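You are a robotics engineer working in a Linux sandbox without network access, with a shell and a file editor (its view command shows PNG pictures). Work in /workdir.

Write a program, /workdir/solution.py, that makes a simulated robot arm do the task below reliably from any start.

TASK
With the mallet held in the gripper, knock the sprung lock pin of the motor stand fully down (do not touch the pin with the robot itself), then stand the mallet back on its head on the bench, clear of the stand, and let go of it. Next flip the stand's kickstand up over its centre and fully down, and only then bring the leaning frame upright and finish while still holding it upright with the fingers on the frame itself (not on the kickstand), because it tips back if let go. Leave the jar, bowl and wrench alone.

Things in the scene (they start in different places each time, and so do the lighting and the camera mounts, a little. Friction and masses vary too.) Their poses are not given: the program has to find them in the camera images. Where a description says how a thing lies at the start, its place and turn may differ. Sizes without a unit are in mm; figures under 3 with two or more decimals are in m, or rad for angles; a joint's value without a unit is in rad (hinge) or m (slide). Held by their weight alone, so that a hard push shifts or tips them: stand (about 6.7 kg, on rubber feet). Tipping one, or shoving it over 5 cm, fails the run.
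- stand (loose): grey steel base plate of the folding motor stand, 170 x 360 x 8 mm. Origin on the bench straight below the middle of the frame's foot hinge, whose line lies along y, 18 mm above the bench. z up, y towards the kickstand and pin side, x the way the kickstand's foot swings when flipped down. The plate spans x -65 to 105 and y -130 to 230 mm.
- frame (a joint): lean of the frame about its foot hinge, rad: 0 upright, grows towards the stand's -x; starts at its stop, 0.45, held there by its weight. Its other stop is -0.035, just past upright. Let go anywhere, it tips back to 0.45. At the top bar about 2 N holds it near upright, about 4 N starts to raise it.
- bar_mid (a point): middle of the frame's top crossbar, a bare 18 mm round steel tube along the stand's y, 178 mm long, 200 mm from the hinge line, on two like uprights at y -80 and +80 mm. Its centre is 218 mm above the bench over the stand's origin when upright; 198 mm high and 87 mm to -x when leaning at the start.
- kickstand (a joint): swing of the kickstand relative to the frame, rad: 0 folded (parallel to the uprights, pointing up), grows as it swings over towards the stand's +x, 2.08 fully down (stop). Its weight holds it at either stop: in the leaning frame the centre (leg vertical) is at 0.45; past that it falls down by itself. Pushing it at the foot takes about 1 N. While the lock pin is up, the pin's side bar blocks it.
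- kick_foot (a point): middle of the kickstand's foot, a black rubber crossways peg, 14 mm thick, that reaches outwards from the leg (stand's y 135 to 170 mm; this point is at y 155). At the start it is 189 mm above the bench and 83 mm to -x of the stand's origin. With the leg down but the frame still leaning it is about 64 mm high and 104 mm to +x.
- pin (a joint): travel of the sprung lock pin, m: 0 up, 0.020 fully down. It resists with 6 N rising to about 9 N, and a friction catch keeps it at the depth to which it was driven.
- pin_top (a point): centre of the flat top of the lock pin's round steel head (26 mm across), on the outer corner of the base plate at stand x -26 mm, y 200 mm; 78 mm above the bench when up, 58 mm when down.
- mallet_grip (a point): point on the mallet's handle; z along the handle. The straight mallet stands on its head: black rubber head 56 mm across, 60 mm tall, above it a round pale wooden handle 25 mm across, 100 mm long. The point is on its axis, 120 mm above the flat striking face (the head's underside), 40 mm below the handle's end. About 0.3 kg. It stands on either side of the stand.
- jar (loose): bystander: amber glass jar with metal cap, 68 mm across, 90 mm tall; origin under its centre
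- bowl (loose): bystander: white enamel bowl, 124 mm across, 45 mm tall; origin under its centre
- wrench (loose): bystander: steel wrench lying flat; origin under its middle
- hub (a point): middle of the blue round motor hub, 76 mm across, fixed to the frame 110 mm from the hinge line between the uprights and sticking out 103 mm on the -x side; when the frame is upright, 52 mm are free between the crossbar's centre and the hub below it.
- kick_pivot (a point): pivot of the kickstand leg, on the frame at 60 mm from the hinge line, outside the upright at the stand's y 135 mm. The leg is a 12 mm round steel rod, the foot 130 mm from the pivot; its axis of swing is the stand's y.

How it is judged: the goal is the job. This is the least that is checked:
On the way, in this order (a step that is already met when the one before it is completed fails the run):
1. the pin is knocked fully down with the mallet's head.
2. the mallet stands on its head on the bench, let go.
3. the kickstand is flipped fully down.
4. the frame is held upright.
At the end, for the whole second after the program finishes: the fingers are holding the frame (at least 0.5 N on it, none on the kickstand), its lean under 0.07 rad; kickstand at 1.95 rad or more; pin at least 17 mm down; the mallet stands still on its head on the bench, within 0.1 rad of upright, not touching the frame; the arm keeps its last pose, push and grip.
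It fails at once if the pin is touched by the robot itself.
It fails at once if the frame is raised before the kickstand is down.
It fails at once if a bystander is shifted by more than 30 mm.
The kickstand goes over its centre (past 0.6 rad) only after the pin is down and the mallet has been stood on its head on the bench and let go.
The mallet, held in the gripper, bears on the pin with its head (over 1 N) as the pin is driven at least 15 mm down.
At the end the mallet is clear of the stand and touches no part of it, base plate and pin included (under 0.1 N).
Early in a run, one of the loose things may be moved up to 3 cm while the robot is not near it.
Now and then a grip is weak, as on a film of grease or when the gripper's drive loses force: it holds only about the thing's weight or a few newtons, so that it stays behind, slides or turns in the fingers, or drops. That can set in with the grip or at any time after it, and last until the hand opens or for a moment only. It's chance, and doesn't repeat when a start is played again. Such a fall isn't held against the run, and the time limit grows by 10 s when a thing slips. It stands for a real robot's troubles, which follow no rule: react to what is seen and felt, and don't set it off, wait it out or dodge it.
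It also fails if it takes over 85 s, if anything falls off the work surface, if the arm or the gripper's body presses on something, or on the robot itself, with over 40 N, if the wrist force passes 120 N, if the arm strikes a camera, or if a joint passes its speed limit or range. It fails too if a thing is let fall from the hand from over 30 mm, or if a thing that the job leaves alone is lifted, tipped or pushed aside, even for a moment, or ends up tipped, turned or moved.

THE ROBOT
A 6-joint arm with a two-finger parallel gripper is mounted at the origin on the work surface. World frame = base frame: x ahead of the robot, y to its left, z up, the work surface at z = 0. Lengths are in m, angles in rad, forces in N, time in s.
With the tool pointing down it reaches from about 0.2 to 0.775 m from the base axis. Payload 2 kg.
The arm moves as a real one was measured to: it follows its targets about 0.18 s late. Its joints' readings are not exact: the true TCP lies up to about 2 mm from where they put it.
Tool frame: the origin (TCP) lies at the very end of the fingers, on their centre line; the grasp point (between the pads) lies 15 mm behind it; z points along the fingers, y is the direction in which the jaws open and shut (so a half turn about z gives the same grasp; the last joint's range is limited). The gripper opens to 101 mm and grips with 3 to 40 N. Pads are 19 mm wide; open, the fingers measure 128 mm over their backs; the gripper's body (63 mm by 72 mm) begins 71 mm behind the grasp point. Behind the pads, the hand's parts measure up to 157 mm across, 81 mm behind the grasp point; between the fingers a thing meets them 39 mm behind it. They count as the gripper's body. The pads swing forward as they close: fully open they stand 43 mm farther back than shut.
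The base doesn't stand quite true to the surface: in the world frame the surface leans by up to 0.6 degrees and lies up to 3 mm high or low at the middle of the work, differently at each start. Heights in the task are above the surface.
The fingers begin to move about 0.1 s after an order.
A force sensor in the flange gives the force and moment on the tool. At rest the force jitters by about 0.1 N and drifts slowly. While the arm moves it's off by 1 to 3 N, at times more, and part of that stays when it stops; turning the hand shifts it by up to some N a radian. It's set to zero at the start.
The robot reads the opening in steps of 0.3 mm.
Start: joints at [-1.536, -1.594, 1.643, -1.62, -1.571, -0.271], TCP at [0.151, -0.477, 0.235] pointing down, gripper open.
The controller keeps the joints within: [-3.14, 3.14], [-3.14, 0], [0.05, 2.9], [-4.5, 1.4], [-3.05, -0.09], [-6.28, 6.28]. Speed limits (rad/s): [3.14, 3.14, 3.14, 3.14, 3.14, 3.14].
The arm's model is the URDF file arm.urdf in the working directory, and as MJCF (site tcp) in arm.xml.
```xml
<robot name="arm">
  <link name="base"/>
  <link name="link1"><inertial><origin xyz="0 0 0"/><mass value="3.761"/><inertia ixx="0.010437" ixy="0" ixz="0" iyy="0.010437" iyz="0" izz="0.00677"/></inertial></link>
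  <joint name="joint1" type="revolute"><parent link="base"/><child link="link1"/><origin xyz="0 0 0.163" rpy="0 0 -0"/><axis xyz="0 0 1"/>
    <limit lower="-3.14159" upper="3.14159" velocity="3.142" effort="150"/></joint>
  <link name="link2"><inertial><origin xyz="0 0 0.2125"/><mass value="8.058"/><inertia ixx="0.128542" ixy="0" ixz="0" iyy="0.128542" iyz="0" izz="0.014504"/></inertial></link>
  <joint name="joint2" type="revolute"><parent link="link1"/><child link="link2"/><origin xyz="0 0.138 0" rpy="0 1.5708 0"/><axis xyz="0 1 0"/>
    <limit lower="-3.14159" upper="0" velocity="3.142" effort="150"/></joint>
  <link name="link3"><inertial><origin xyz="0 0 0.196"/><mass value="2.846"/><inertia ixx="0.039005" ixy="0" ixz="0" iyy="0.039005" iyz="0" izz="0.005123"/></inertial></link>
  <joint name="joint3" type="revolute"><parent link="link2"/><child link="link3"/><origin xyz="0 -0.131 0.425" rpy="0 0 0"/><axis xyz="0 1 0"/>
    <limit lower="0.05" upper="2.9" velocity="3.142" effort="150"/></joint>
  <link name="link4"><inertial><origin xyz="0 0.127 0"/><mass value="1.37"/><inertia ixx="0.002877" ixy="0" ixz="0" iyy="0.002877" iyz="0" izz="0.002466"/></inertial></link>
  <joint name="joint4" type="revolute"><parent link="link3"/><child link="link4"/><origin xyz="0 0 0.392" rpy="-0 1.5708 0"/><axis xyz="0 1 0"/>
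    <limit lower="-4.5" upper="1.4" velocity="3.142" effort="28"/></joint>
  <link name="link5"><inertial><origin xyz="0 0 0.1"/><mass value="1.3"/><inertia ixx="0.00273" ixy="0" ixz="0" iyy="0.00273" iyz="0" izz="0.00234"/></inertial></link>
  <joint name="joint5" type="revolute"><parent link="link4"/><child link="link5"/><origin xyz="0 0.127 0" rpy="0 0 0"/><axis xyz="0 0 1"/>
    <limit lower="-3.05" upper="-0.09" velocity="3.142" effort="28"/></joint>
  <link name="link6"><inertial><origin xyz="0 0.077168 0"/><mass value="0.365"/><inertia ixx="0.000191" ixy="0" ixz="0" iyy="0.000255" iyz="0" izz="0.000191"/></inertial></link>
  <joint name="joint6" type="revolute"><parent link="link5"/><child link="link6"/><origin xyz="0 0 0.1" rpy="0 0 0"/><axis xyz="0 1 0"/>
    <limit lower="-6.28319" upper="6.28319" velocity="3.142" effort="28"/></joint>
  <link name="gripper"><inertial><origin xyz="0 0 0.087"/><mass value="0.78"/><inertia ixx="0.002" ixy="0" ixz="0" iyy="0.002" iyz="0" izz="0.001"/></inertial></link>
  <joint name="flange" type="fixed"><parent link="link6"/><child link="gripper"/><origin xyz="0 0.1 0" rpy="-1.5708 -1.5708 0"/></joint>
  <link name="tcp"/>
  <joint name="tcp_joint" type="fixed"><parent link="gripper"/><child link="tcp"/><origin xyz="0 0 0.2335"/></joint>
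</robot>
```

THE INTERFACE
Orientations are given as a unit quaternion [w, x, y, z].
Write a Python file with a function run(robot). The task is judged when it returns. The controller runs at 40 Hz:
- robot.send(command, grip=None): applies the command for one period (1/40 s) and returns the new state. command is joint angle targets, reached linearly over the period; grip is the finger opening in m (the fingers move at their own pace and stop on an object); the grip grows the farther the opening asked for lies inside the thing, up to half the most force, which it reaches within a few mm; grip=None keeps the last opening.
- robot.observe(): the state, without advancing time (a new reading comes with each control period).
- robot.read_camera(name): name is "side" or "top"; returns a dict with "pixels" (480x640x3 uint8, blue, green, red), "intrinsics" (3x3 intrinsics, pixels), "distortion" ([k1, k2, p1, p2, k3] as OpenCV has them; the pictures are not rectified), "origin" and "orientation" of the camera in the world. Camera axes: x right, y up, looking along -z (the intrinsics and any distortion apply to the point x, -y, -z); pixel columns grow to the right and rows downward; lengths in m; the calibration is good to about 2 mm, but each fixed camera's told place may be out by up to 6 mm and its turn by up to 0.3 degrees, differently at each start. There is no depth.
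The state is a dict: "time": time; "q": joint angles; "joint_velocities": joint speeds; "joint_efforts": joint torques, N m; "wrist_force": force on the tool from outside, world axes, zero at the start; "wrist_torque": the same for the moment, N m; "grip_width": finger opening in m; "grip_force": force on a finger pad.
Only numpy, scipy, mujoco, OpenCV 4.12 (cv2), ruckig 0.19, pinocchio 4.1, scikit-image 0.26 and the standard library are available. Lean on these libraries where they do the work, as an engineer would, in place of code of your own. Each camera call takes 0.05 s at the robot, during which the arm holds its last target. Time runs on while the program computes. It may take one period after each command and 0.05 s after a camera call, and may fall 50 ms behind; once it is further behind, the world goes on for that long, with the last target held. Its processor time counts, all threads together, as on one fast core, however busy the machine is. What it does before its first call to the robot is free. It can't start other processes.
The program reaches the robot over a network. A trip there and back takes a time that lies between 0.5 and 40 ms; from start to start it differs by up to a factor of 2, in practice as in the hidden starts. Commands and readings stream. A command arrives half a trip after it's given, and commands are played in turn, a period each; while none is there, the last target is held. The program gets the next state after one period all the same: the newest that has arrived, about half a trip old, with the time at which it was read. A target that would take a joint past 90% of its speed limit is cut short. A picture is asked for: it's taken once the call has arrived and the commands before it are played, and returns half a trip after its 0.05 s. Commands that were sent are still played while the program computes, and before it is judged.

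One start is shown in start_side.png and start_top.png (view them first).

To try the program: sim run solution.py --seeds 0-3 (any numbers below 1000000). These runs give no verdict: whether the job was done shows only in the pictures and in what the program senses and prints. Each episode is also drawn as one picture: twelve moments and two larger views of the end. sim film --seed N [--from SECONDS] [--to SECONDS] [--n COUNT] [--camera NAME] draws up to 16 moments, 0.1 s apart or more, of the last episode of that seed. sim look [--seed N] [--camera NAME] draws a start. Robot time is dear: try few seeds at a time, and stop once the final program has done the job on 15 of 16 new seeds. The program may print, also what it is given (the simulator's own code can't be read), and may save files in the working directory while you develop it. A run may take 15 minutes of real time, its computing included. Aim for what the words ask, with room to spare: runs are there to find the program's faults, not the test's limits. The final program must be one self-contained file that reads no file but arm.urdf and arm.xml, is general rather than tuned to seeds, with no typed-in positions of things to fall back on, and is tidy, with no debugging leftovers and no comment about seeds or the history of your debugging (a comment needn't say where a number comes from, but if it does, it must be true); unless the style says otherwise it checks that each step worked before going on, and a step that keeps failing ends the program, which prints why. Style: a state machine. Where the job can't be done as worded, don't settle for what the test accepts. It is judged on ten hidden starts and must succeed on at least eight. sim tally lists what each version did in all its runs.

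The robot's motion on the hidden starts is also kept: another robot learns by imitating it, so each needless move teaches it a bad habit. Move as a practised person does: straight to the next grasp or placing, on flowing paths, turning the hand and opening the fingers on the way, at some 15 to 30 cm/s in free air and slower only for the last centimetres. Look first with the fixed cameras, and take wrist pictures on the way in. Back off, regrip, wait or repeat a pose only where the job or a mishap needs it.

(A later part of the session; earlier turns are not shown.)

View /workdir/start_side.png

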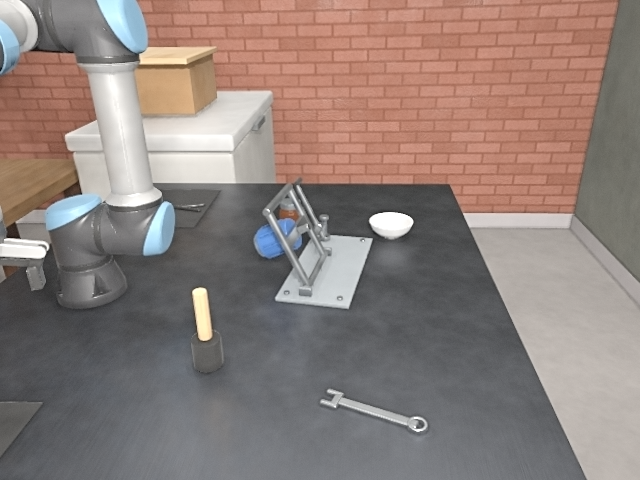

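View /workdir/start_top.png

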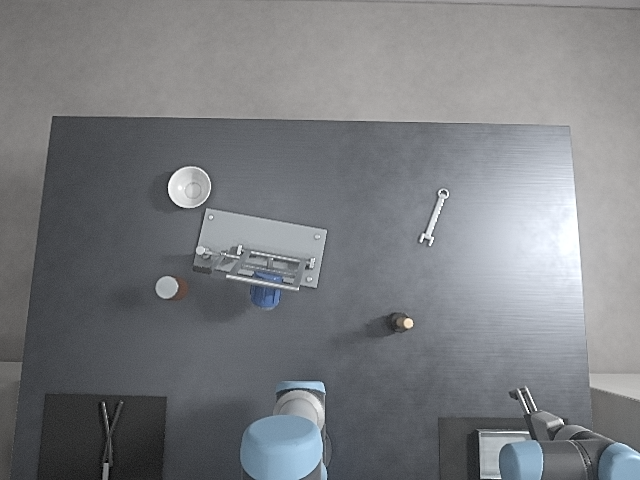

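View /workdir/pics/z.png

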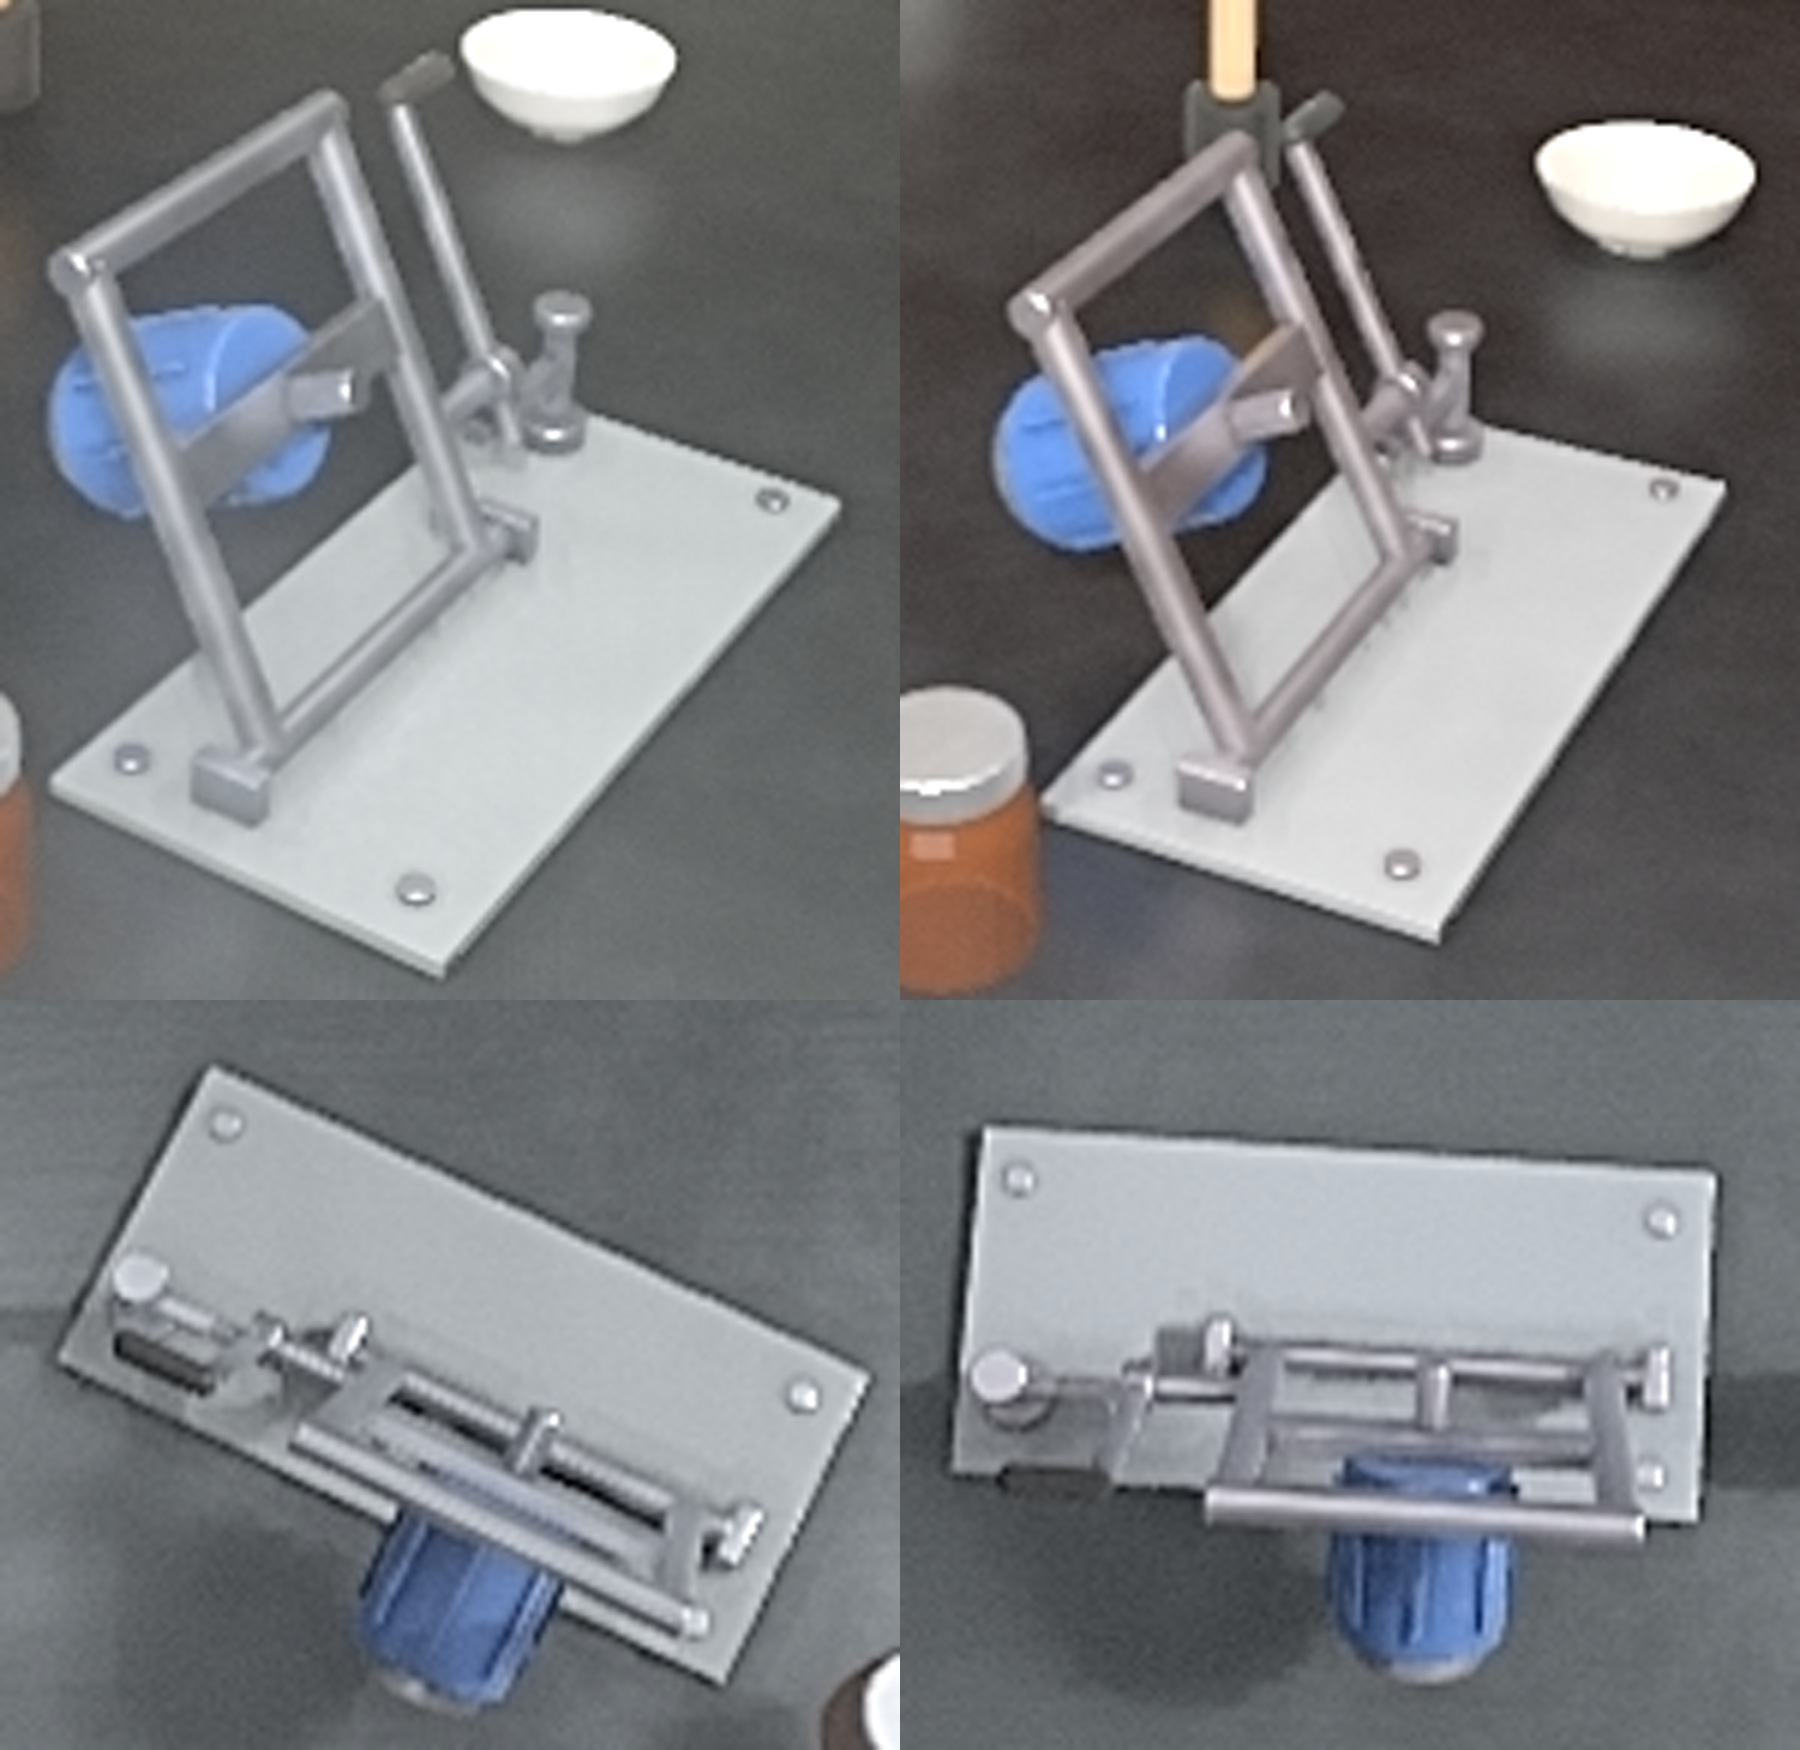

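```bash
cd /workdir; cat > dev/zoom.py <<'E'
import pickle,cv2,numpy as np
L=lambda s,c:pickle.load(open(f'data/s{s}.pkl','rb'))[c]['pixels']
z=lambda im,x,y,w,h,k:cv2.resize(im[y:y+h,x:x+w],None,fx=k,fy=k,interpolation=cv2.INTER_CUBIC)
a=np.hstack([z(L(1,'side'),215,315,60,110,6),z(L(2,'side'),245,290,60,110,6),z(L(4,'side'),270,140,60,110,6),z(L(5,'side'),0,170,90,110,6)])
b=np.hstack([z(L(1,'top'),405,255,60,60,6),z(L(2,'top'),390,235,60,60,6),z(L(4,'top'),105,255,60,60,6),z(L(5,'top'),490,360,90,60,6)])
cv2.imwrite('pics/z.png',np.vstack([a,b]))
for s,c,x,y in[(1,'side',240,345),(2,'side',273,325),(4,'side',297,170),(1,'top',440,286),(2,'top',423,258),(4,'top',128,283),(4,'side',285,370),(1,'side',318,222),(4,'top',318,290),(1,'top',295,240),(4,'top',280,445),(4,'side',270,260)]:
    p=L(s,c)[y-1:y+2,x-1:x+2]; print(s,c,p.mean((0,1)).round(),cv2.cvtColor(p,cv2.COLOR_BGR2HSV).mean((0,1)).round())
E
python dev/zoom.py
```

View /workdir/pics/z.png

View /workdir/pics/m_top1.png

```text
1 side [124. 163. 203.] [ 15. 100. 203.]
2 side [189. 243. 251.] [ 26.  63. 251.]
4 side [177. 219. 255.] [ 16.  78. 255.]
1 top [162. 189. 212.] [ 16.  61. 212.]
2 top [202. 235. 255.] [ 19.  52. 255.]
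4 top [162. 189. 216.] [ 15.  63. 216.]
4 side [ 81. 100. 144.] [  9. 112. 144.]
1 side [ 79. 122. 194.] [ 11. 151. 194.]
4 top [178. 122.  91.] [109. 124. 178.]
1 top [192. 152. 134.] [111.  78. 192.]
4 top [210. 185. 152.] [103.  70. 210.]
4 side [239. 171. 126.] [108. 120. 239.]
```

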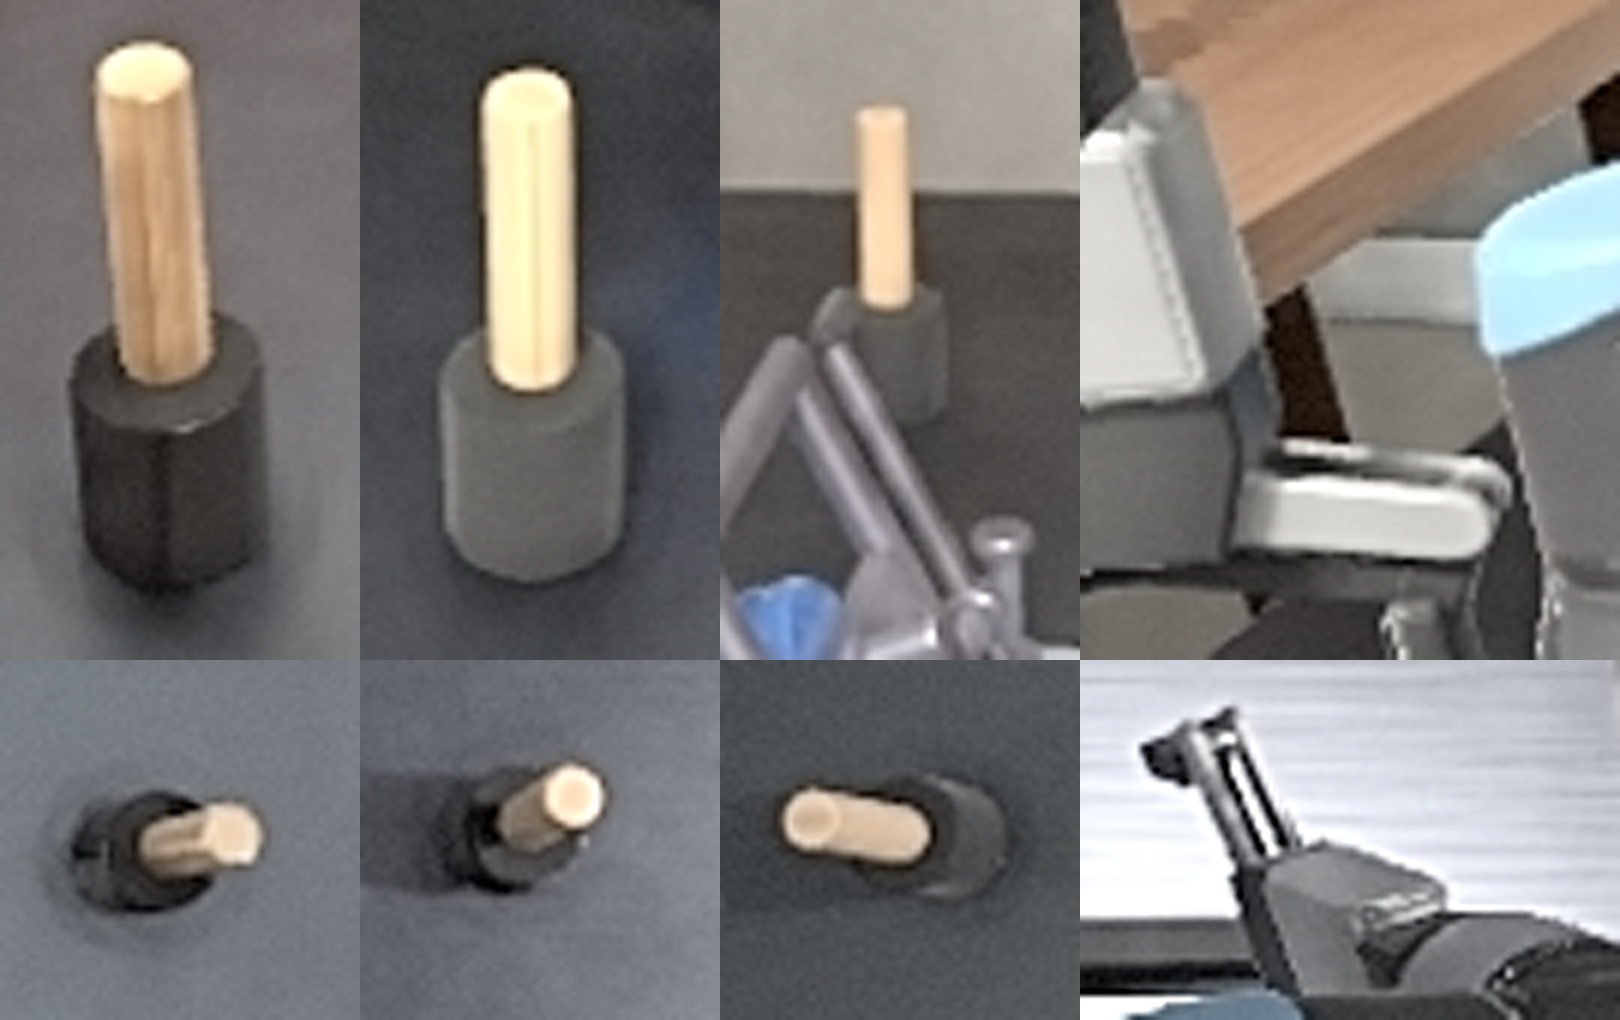

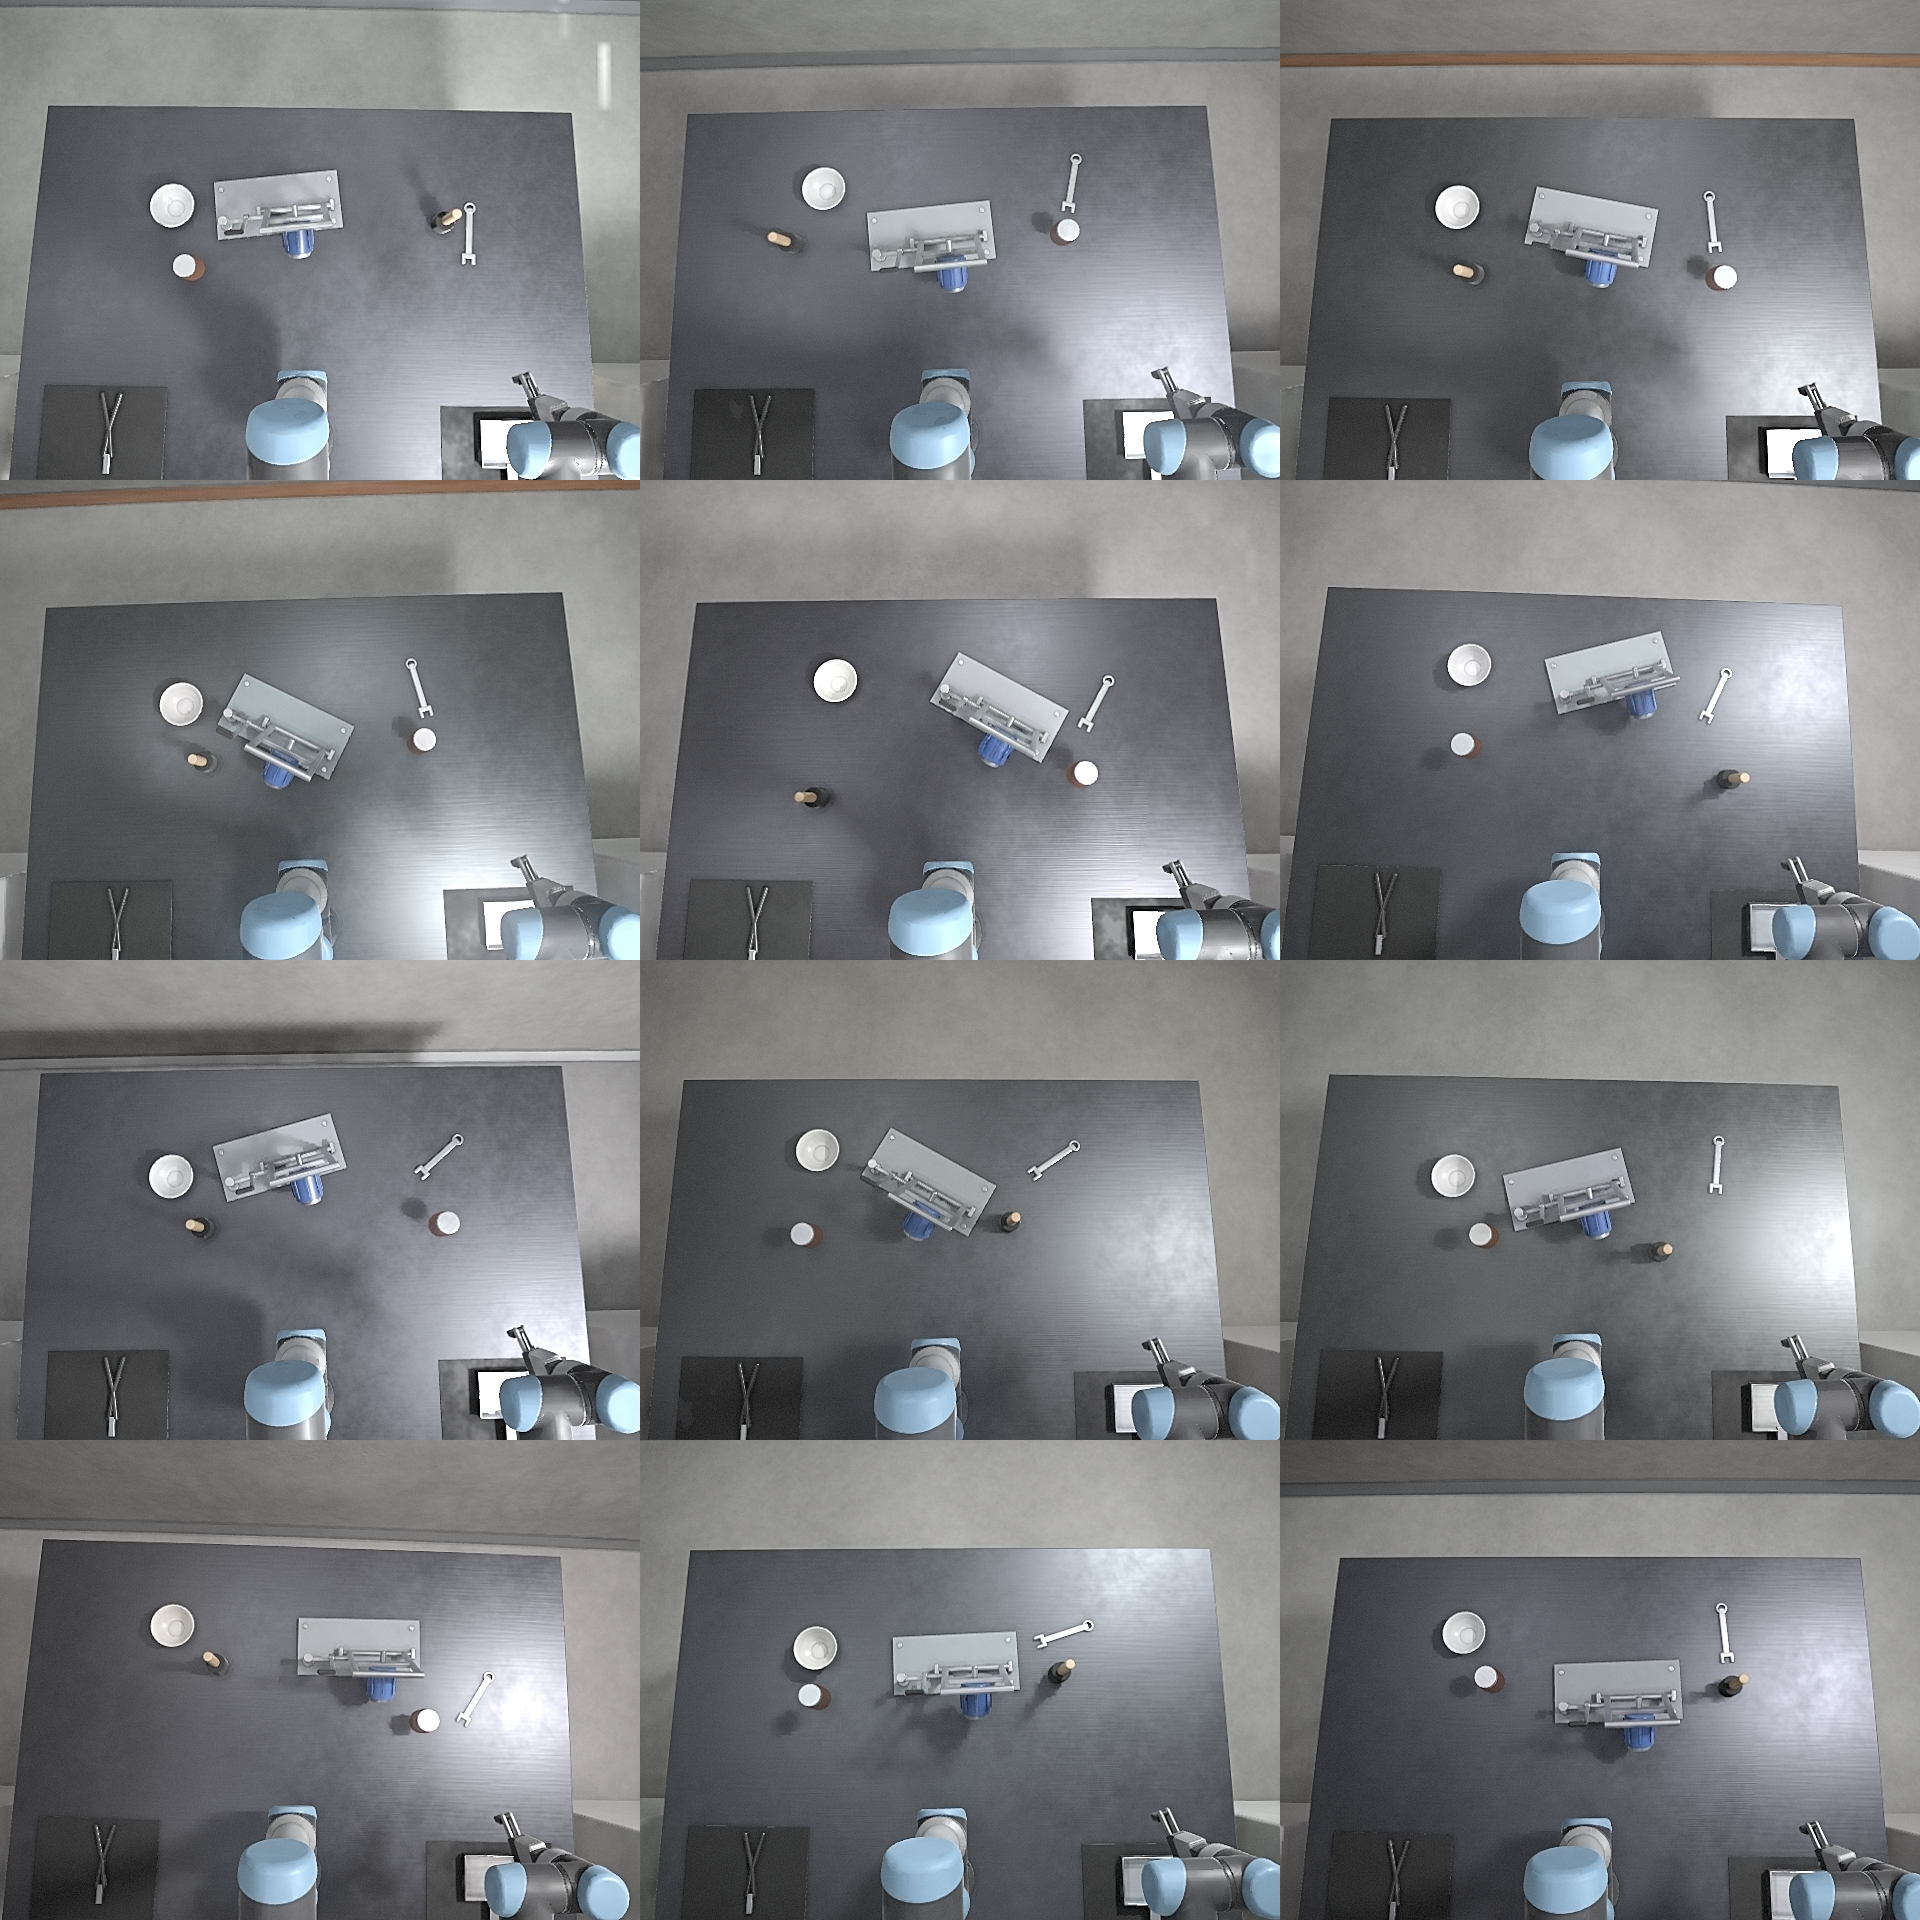

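```bash
cd /workdir; cat > dev/vis0.py <<'E'
import pickle,cv2,numpy as np,time
from scipy.spatial.transform import Rotation as Rot
from scipy.optimize import least_squares
class View:
    def __init__(s,shot):
        s.px=shot['pixels']; s.K=np.array(shot['intrinsics']); s.dist=np.array(shot['distortion'],float)
        s.o=np.array(shot['origin']); s.R=Rot.from_quat(np.roll(shot['orientation'],-1)).as_matrix()*[1,-1,-1]
        f=s.px.astype(np.float32); s.grey=f.mean(2); s.wood=f[...,2]-f[...,0]
    def project(s,P):
        c=(P-s.o)@s.R; xy=c[...,:2]/c[...,2:]; r2=(xy**2).sum(-1,keepdims=True)
        return xy*(1+s.dist[0]*r2)*[s.K[0,0],s.K[1,1]]+s.K[:2,2]
    def onplane(s,uv,z):
        xy=cv2.undistortPoints(np.array(uv,float).reshape(-1,1,2),s.K,s.dist).reshape(-1,2)
        d=np.c_[xy,np.ones(len(xy))]@s.R.T
        return s.o+d*((z-s.o[2])/d[:,2:])
def sample(im,uv):
    uv=uv.astype(np.float32); sh=uv.shape[:-1]
    return cv2.remap(im,uv.reshape(sh[0],-1,2),None,cv2.INTER_LINEAR,borderMode=cv2.BORDER_REPLICATE).reshape(sh)
def place(p,L):
    c,s=np.cos(p[2]),np.sin(p[2]); return L@np.array([[c,s,0],[-s,c,0],[0,0,1]])+[p[0],p[1],0]
def outline(v,L,W,step):
    uv=v.project(W); h=cv2.convexHull(uv.astype(np.float32),returnPoints=False).ravel(); n=np.roll(h,-1)
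    d=uv[n]-uv[h]; ln=np.linalg.norm(d,axis=1); cum=np.r_[0,np.cumsum(ln)]
    t=np.arange(step/2,cum[-1],step); i=np.searchsorted(cum,t)-1; f=((t-cum[i])/ln[i])[:,None]
    return L[h[i]]*(1-f)+L[n[i]]*f, np.c_[d[i,1],-d[i,0]]/ln[i,None]
def edges(v,im,W,N,reach,thr):
    uv=v.project(W); t=np.arange(-reach-1,reach+1.01,.5)
    pr=sample(im,uv[:,None]+t[:,None]*N[:,None]); g=pr[:,:-2]-pr[:,2:]
    k=g[:,1:-1].argmax(1)+1; r=np.arange(len(k)); a,b,c=g[r,k-1],g[r,k],g[r,k+1]
    off=t[k+1]+.25*np.clip((a-c)/np.minimum(a-2*b+c,-1e-6),-1,1)
    return uv+off[:,None]*N,(b>thr)&(b>=a)&(b>=c)
TOP=np.array([[x,y,.008] for x in(-.065,.105) for y in(-.13,.23)])
BOX=np.r_[TOP,TOP*[1,1,0]]
a=np.linspace(0,2*np.pi,24,endpoint=False)
HANDLE=np.concatenate([np.c_[.0125*np.cos(a),.0125*np.sin(a),0*a+z] for z in(.06,.16)])
BAR=np.concatenate([np.c_[-.087+.009*np.cos(a),0*a+y,.198+.009*np.sin(a)] for y in(-.089,.089)])
def fit(v,im,L,p,thr,n=3,step=3,reaches=(6,3,2)):
    p=np.array(p,float)
    for reach in reaches:
        P,N=outline(v,L,place(p,L),step); e,ok=edges(v,im,place(p,P),N,reach,thr); P,N,e=P[ok],N[ok],e[ok]
        f=lambda x:((v.project(place(np.r_[x,p[n:]],P))-e)*N).sum(1)
        r=least_squares(f,p[:n],loss='cauchy',f_scale=.5,x_scale=.01); p[:n]=r.x
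    return p,r.fun,ok.mean(),e
def coarse_stand(v):
    hsv=cv2.cvtColor(cv2.GaussianBlur(v.px,(5,5),0),cv2.COLOR_BGR2HSV)
    m=cv2.inRange(hsv,(105,85,60),(125,255,255)); m=cv2.morphologyEx(m,cv2.MORPH_CLOSE,np.ones((7,7)))
    n,lab,st,ce=cv2.connectedComponentsWithStats(m); i=1+st[1:,4].argmax()
    hub=v.onplane(ce[i],.11)[0]
    g=cv2.GaussianBlur(v.grey,(0,0),1.5)
    c=TOP[[0,1,3,2]]; f=np.linspace(.08,.92,10)[:,None,None]; d=np.roll(c,-1,0)-c
    P=(c+f*d).reshape(-1,3); N=np.tile(np.c_[-d[:,1],d[:,0],0*d[:,0]]/np.linalg.norm(d,axis=1)[:,None],(10,1))
    sh=np.array([[x,y,0] for x in np.arange(-.03,.031,.01) for y in np.arange(-.02,.021,.01)])
    best=(-1e9,)
    for yaw in np.arange(-np.pi,np.pi,.05):
        o=hub*[1,1,0]+place((0,0,yaw),sh+[.105,0,0])
        i_,o_=[sample(g,v.project(o[:,None]+place((0,0,yaw),P+k*N))) for k in(-.008,.008)]
        s=np.clip(i_-o_,-30,30).mean(1); k=s.argmax()
        if s[k]>best[0]: best=(s[k],(o[k,0],o[k,1],yaw),st[i,4],sh[k])
    return best
def coarse_mallet(top,side):
    X,Y=np.meshgrid(np.arange(.15,.8,.005),np.arange(-.55,.55,.005)); G=np.c_[X.ravel(),Y.ravel(),0*X.ravel()]
    G=G[np.hypot(G[:,0],G[:,1])<.8]
    sc=[]
    for v in(top,side):
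        hsv=cv2.cvtColor(v.px,cv2.COLOR_BGR2HSV); m=cv2.inRange(hsv,(8,35,120),(32,140,255)).astype(np.float32)/255
        m=cv2.GaussianBlur(m,(0,0),1.5)-cv2.GaussianBlur(m,(0,0),10)
        sc.append(sample(m,v.project(G[:,None]+np.array([[0,0,z] for z in np.linspace(.07,.16,6)]))).mean(1))
    s=sc[0]+sc[1]; k=s.argmax(); far=np.linalg.norm(G-G[k],axis=1)>.08
    return G[k],sc[0][k],sc[1][k],s[far].max()
if __name__=='__main__':
  np.set_printoptions(precision=1,suppress=True,linewidth=200)
  for s in range(24):
    d=pickle.load(open(f'data/s{s}.pkl','rb')); top,side=View(d['top']),View(d['side'])
    t=time.time(); b=coarse_stand(top); t1=time.time()
    pt,rt,okt,_=fit(top,top.grey,TOP,b[1],8); ps,rs,oks,_=fit(side,side.grey,TOP,pt,8); pb,rb,okb,_=fit(side,side.grey,BOX,pt,8); t2=time.time()
    m=coarse_mallet(top,side); t3=time.time()
    mt,r1,o1,_=fit(top,top.wood,HANDLE,m[0],5,2,1.5); ms,r2,o2,_=fit(side,side.wood,HANDLE,mt,5,2,1.5)
    print(s,'%.0f %d'%(b[0],b[2]),(pt*[1e3,1e3,57.3]),'dside',(ps-pt)*[1e3,1e3,57.3],(pb-pt)*[1e3,1e3,57.3],'res %.2f %.2f %.2f'%(np.median(abs(rt)),np.median(abs(rs)),np.median(abs(rb))),'| M',mt[:2]*1e3,(ms-mt)[:2]*1e3,'%.2f %.2f %.2f'%m[1:],'res %.2f %.2f'%(np.median(abs(r1)),np.median(abs(r2))))
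  print(t1-t,t2-t1,t3-t2)
E
python dev/vis0.py
```

```text
0 29 660 [ 652.8 -188.8   -4.9] dside [-2.9 -2.7  0.2] [-2.7 -0.8  0.2] res 0.31 0.15 0.14 | M [509.6 391.4] [-6.3  6.1] 0.74 0.71 0.52 res 0.40 0.23
1 28 628 [661.3   3.6  -5.2] dside [  4.9 -15.3  -0.1] [ 5.9 -4.3 -0.1] res 0.16 0.18 0.26 | M [ 430.8 -359.5] [ 2.5 -9.6] 0.77 0.45 0.67 res 0.34 0.28
2 29 567 [609.9   2.2   3.4] dside [ 2.8 -9.  -0.5] [ 2.1  2.8 -0.4] res 0.29 0.31 0.36 | M [ 478.6 -275.9] [ 5.3 -4.1] 0.77 0.53 0.32 res 0.48 0.30
3 28 567 [ 566.1 -130.8  -19. ] dside [ 2.8 -9.1 -0. ] [ 2.4 -0.  -0.3] res 0.20 0.30 0.31 | M [455.3 389.8] [  6.2 -14.6] 0.76 0.65 0.53 res 0.38 0.41
4 29 551 [541.7 -52.1  -5.3] dside [ 0.8 -2.6  0.1] [ 0.4 -0.6  0. ] res 0.18 0.42 0.20 | M [457.3 457.8] [-2.3  4. ] 0.74 0.68 0.47 res 0.31 0.30
5 29 558 [581.5 -40.7 -21.5] dside [-5.2 -7.5  0.5] [-4.4  2.9  0.6] res 0.17 0.22 0.33 | M [394.8 419.5] [-10.5  19.2] 0.73 0.70 0.52 res 0.38 0.23
6 29 409 [660.5  70.1  -1.9] dside [ 1.  -2.1 -0.6] [ 1.5 10.6 -0.5] res 0.14 0.24 0.35 | M [517.9 392.8] [  4.5 -10.6] 0.75 0.70 0.52 res 0.35 0.24
7 29 573 [573.4 -15.7 -19.5] dside [-6.5 -5.2  0.2] [-5.7  5.9  0.5] res 0.31 0.32 0.13 | M [ 458.4 -244.2] [-3.9  4.1] 0.74 0.56 0.27 res 0.53 0.32
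8 29 504 [615.5  33.9   1.4] dside [ -0.  -15.3  -0.2] [-0.3 -4.1 -0.2] res 0.20 0.17 0.14 | M [451.9 262.3] [-0.4 -4.3] 0.79 0.68 0.48 res 0.22 0.14
9 30 614 [642.4  46.3   2.3] dside [-10.5 -15.    0.1] [-11.   -3.8   0.1] res 0.13 0.19 0.12 | M [379.2 230. ] [-13.6   1.2] 0.67 0.68 0.43 res 0.36 0.26
10 28 608 [ 630.2 -175.   -28.5] dside [ 1.4  0.1 -0.3] [2.8 8.4 0.1] res 0.10 0.44 0.31 | M [379.8 368.4] [0.6 3.2] 0.76 0.67 0.52 res 0.19 0.11
11 29 561 [627.4 -12.6 -16.1] dside [ 4.2 -7.2  0. ] [5.9 3.9 0. ] res 0.13 0.16 0.26 | M [441.3 375.3] [2.9 1.1] 0.75 0.67 0.49 res 0.30 0.42
12 30 248 [633.2  41.    6.9] dside [-5.6 -1.4 -0.1] [-5.8  0.6 -0.1] res 0.26 0.29 0.26 | M [ 593.5 -371.4] [-1.8 -2.8] 0.73 0.54 0.62 res 0.66 0.78
13 27 459 [549.2   2.9   5. ] dside [-8.8 -6.1 -0.1] [-9.7  3.6 -0.1] res 0.26 0.37 0.38 | M [545.1 454.3] [-9.6  7.6] 0.73 0.40 0.33 res 0.35 0.23
14 27 556 [583.4 -42.8 -10.7] dside [ -4.6 -19.8  -0. ] [-4.  -9.8 -0. ] res 0.24 0.15 0.24 | M [470.4 334.4] [ -3.2 -22.5] 0.75 0.59 0.43 res 0.31 0.23
15 27 436 [515.7  21.4 -27.8] dside [ 1.2 -7.9  0.1] [-1.9 -1.8  0.2] res 0.14 0.34 0.33 | M [454.6 281.7] [ 0.3 -0. ] 0.79 0.48 0.40 res 0.31 0.33
16 30 673 [ 566.2 -171.8  -29.5] dside [ 2.6 -1.3 -0.2] [ 2.9  7.2 -0.1] res 0.31 0.21 0.29 | M [348.5 368.8] [3.9 1.6] 0.76 0.71 0.48 res 0.23 0.23
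17 29 473 [ 692.7 -124.8   16.1] dside [ 7.5 -3.7 -0.2] [ 7.9 -1.4  0.1] res 0.17 0.34 0.23 | M [ 391.4 -412.4] [ 4.4 -2.7] 0.77 0.46 0.24 res 0.37 0.27
18 30 306 [667.9  16.6  15.3] dside [ 3.8  1.6 -0.1] [ 0.2 12.7 -0.3] res 0.17 0.19 0.28 | M [467.1 283.7] [-4.1 17.6] 0.80 0.71 0.50 res 0.36 0.19
19 26 477 [589.6   9.3 -29.5] dside [0.2 0.5 0.3] [-7.3 -2.1  0.3] res 0.10 0.16 0.29 | M [ 505.5 -189.9] [-3.1 -3.7] 0.77 0.55 0.29 res 0.36 0.27
20 29 515 [593.1 -14.8  15.2] dside [  0.4 -11.3  -0. ] [-1.5 -0.6  0.2] res 0.23 0.20 0.18 | M [ 415.6 -223.7] [ 0.9 -2.3] 0.74 0.56 0.32 res 0.29 0.21
21 26 492 [ 629.4 -216.9    0.9] dside [-11.9 -14.1  -0.5] [-12.   -5.7  -0.5] res 0.31 0.24 0.23 | M [580.5 243.3] [-9.9 -9.1] 0.75 0.62 0.45 res 0.38 0.24
22 29 546 [569.5 -76.4   2.5] dside [ 2.5 -4.3  0.1] [2.1 6.5 0.1] res 0.28 0.27 0.34 | M [ 554.2 -316.8] [4.  5.7] 0.73 0.54 0.36 res 0.41 0.37
23 27 550 [ 518.8 -123.4    2.4] dside [-6.5 -4.1  0.2] [-7.1  5.8  0.2] res 0.17 0.30 0.27 | M [ 545.8 -384.6] [-3.7  7.2] 0.41 0.52 0.23 res 0.43 0.28
0.0366978645324707 0.022571802139282227 0.04614973068237305
```

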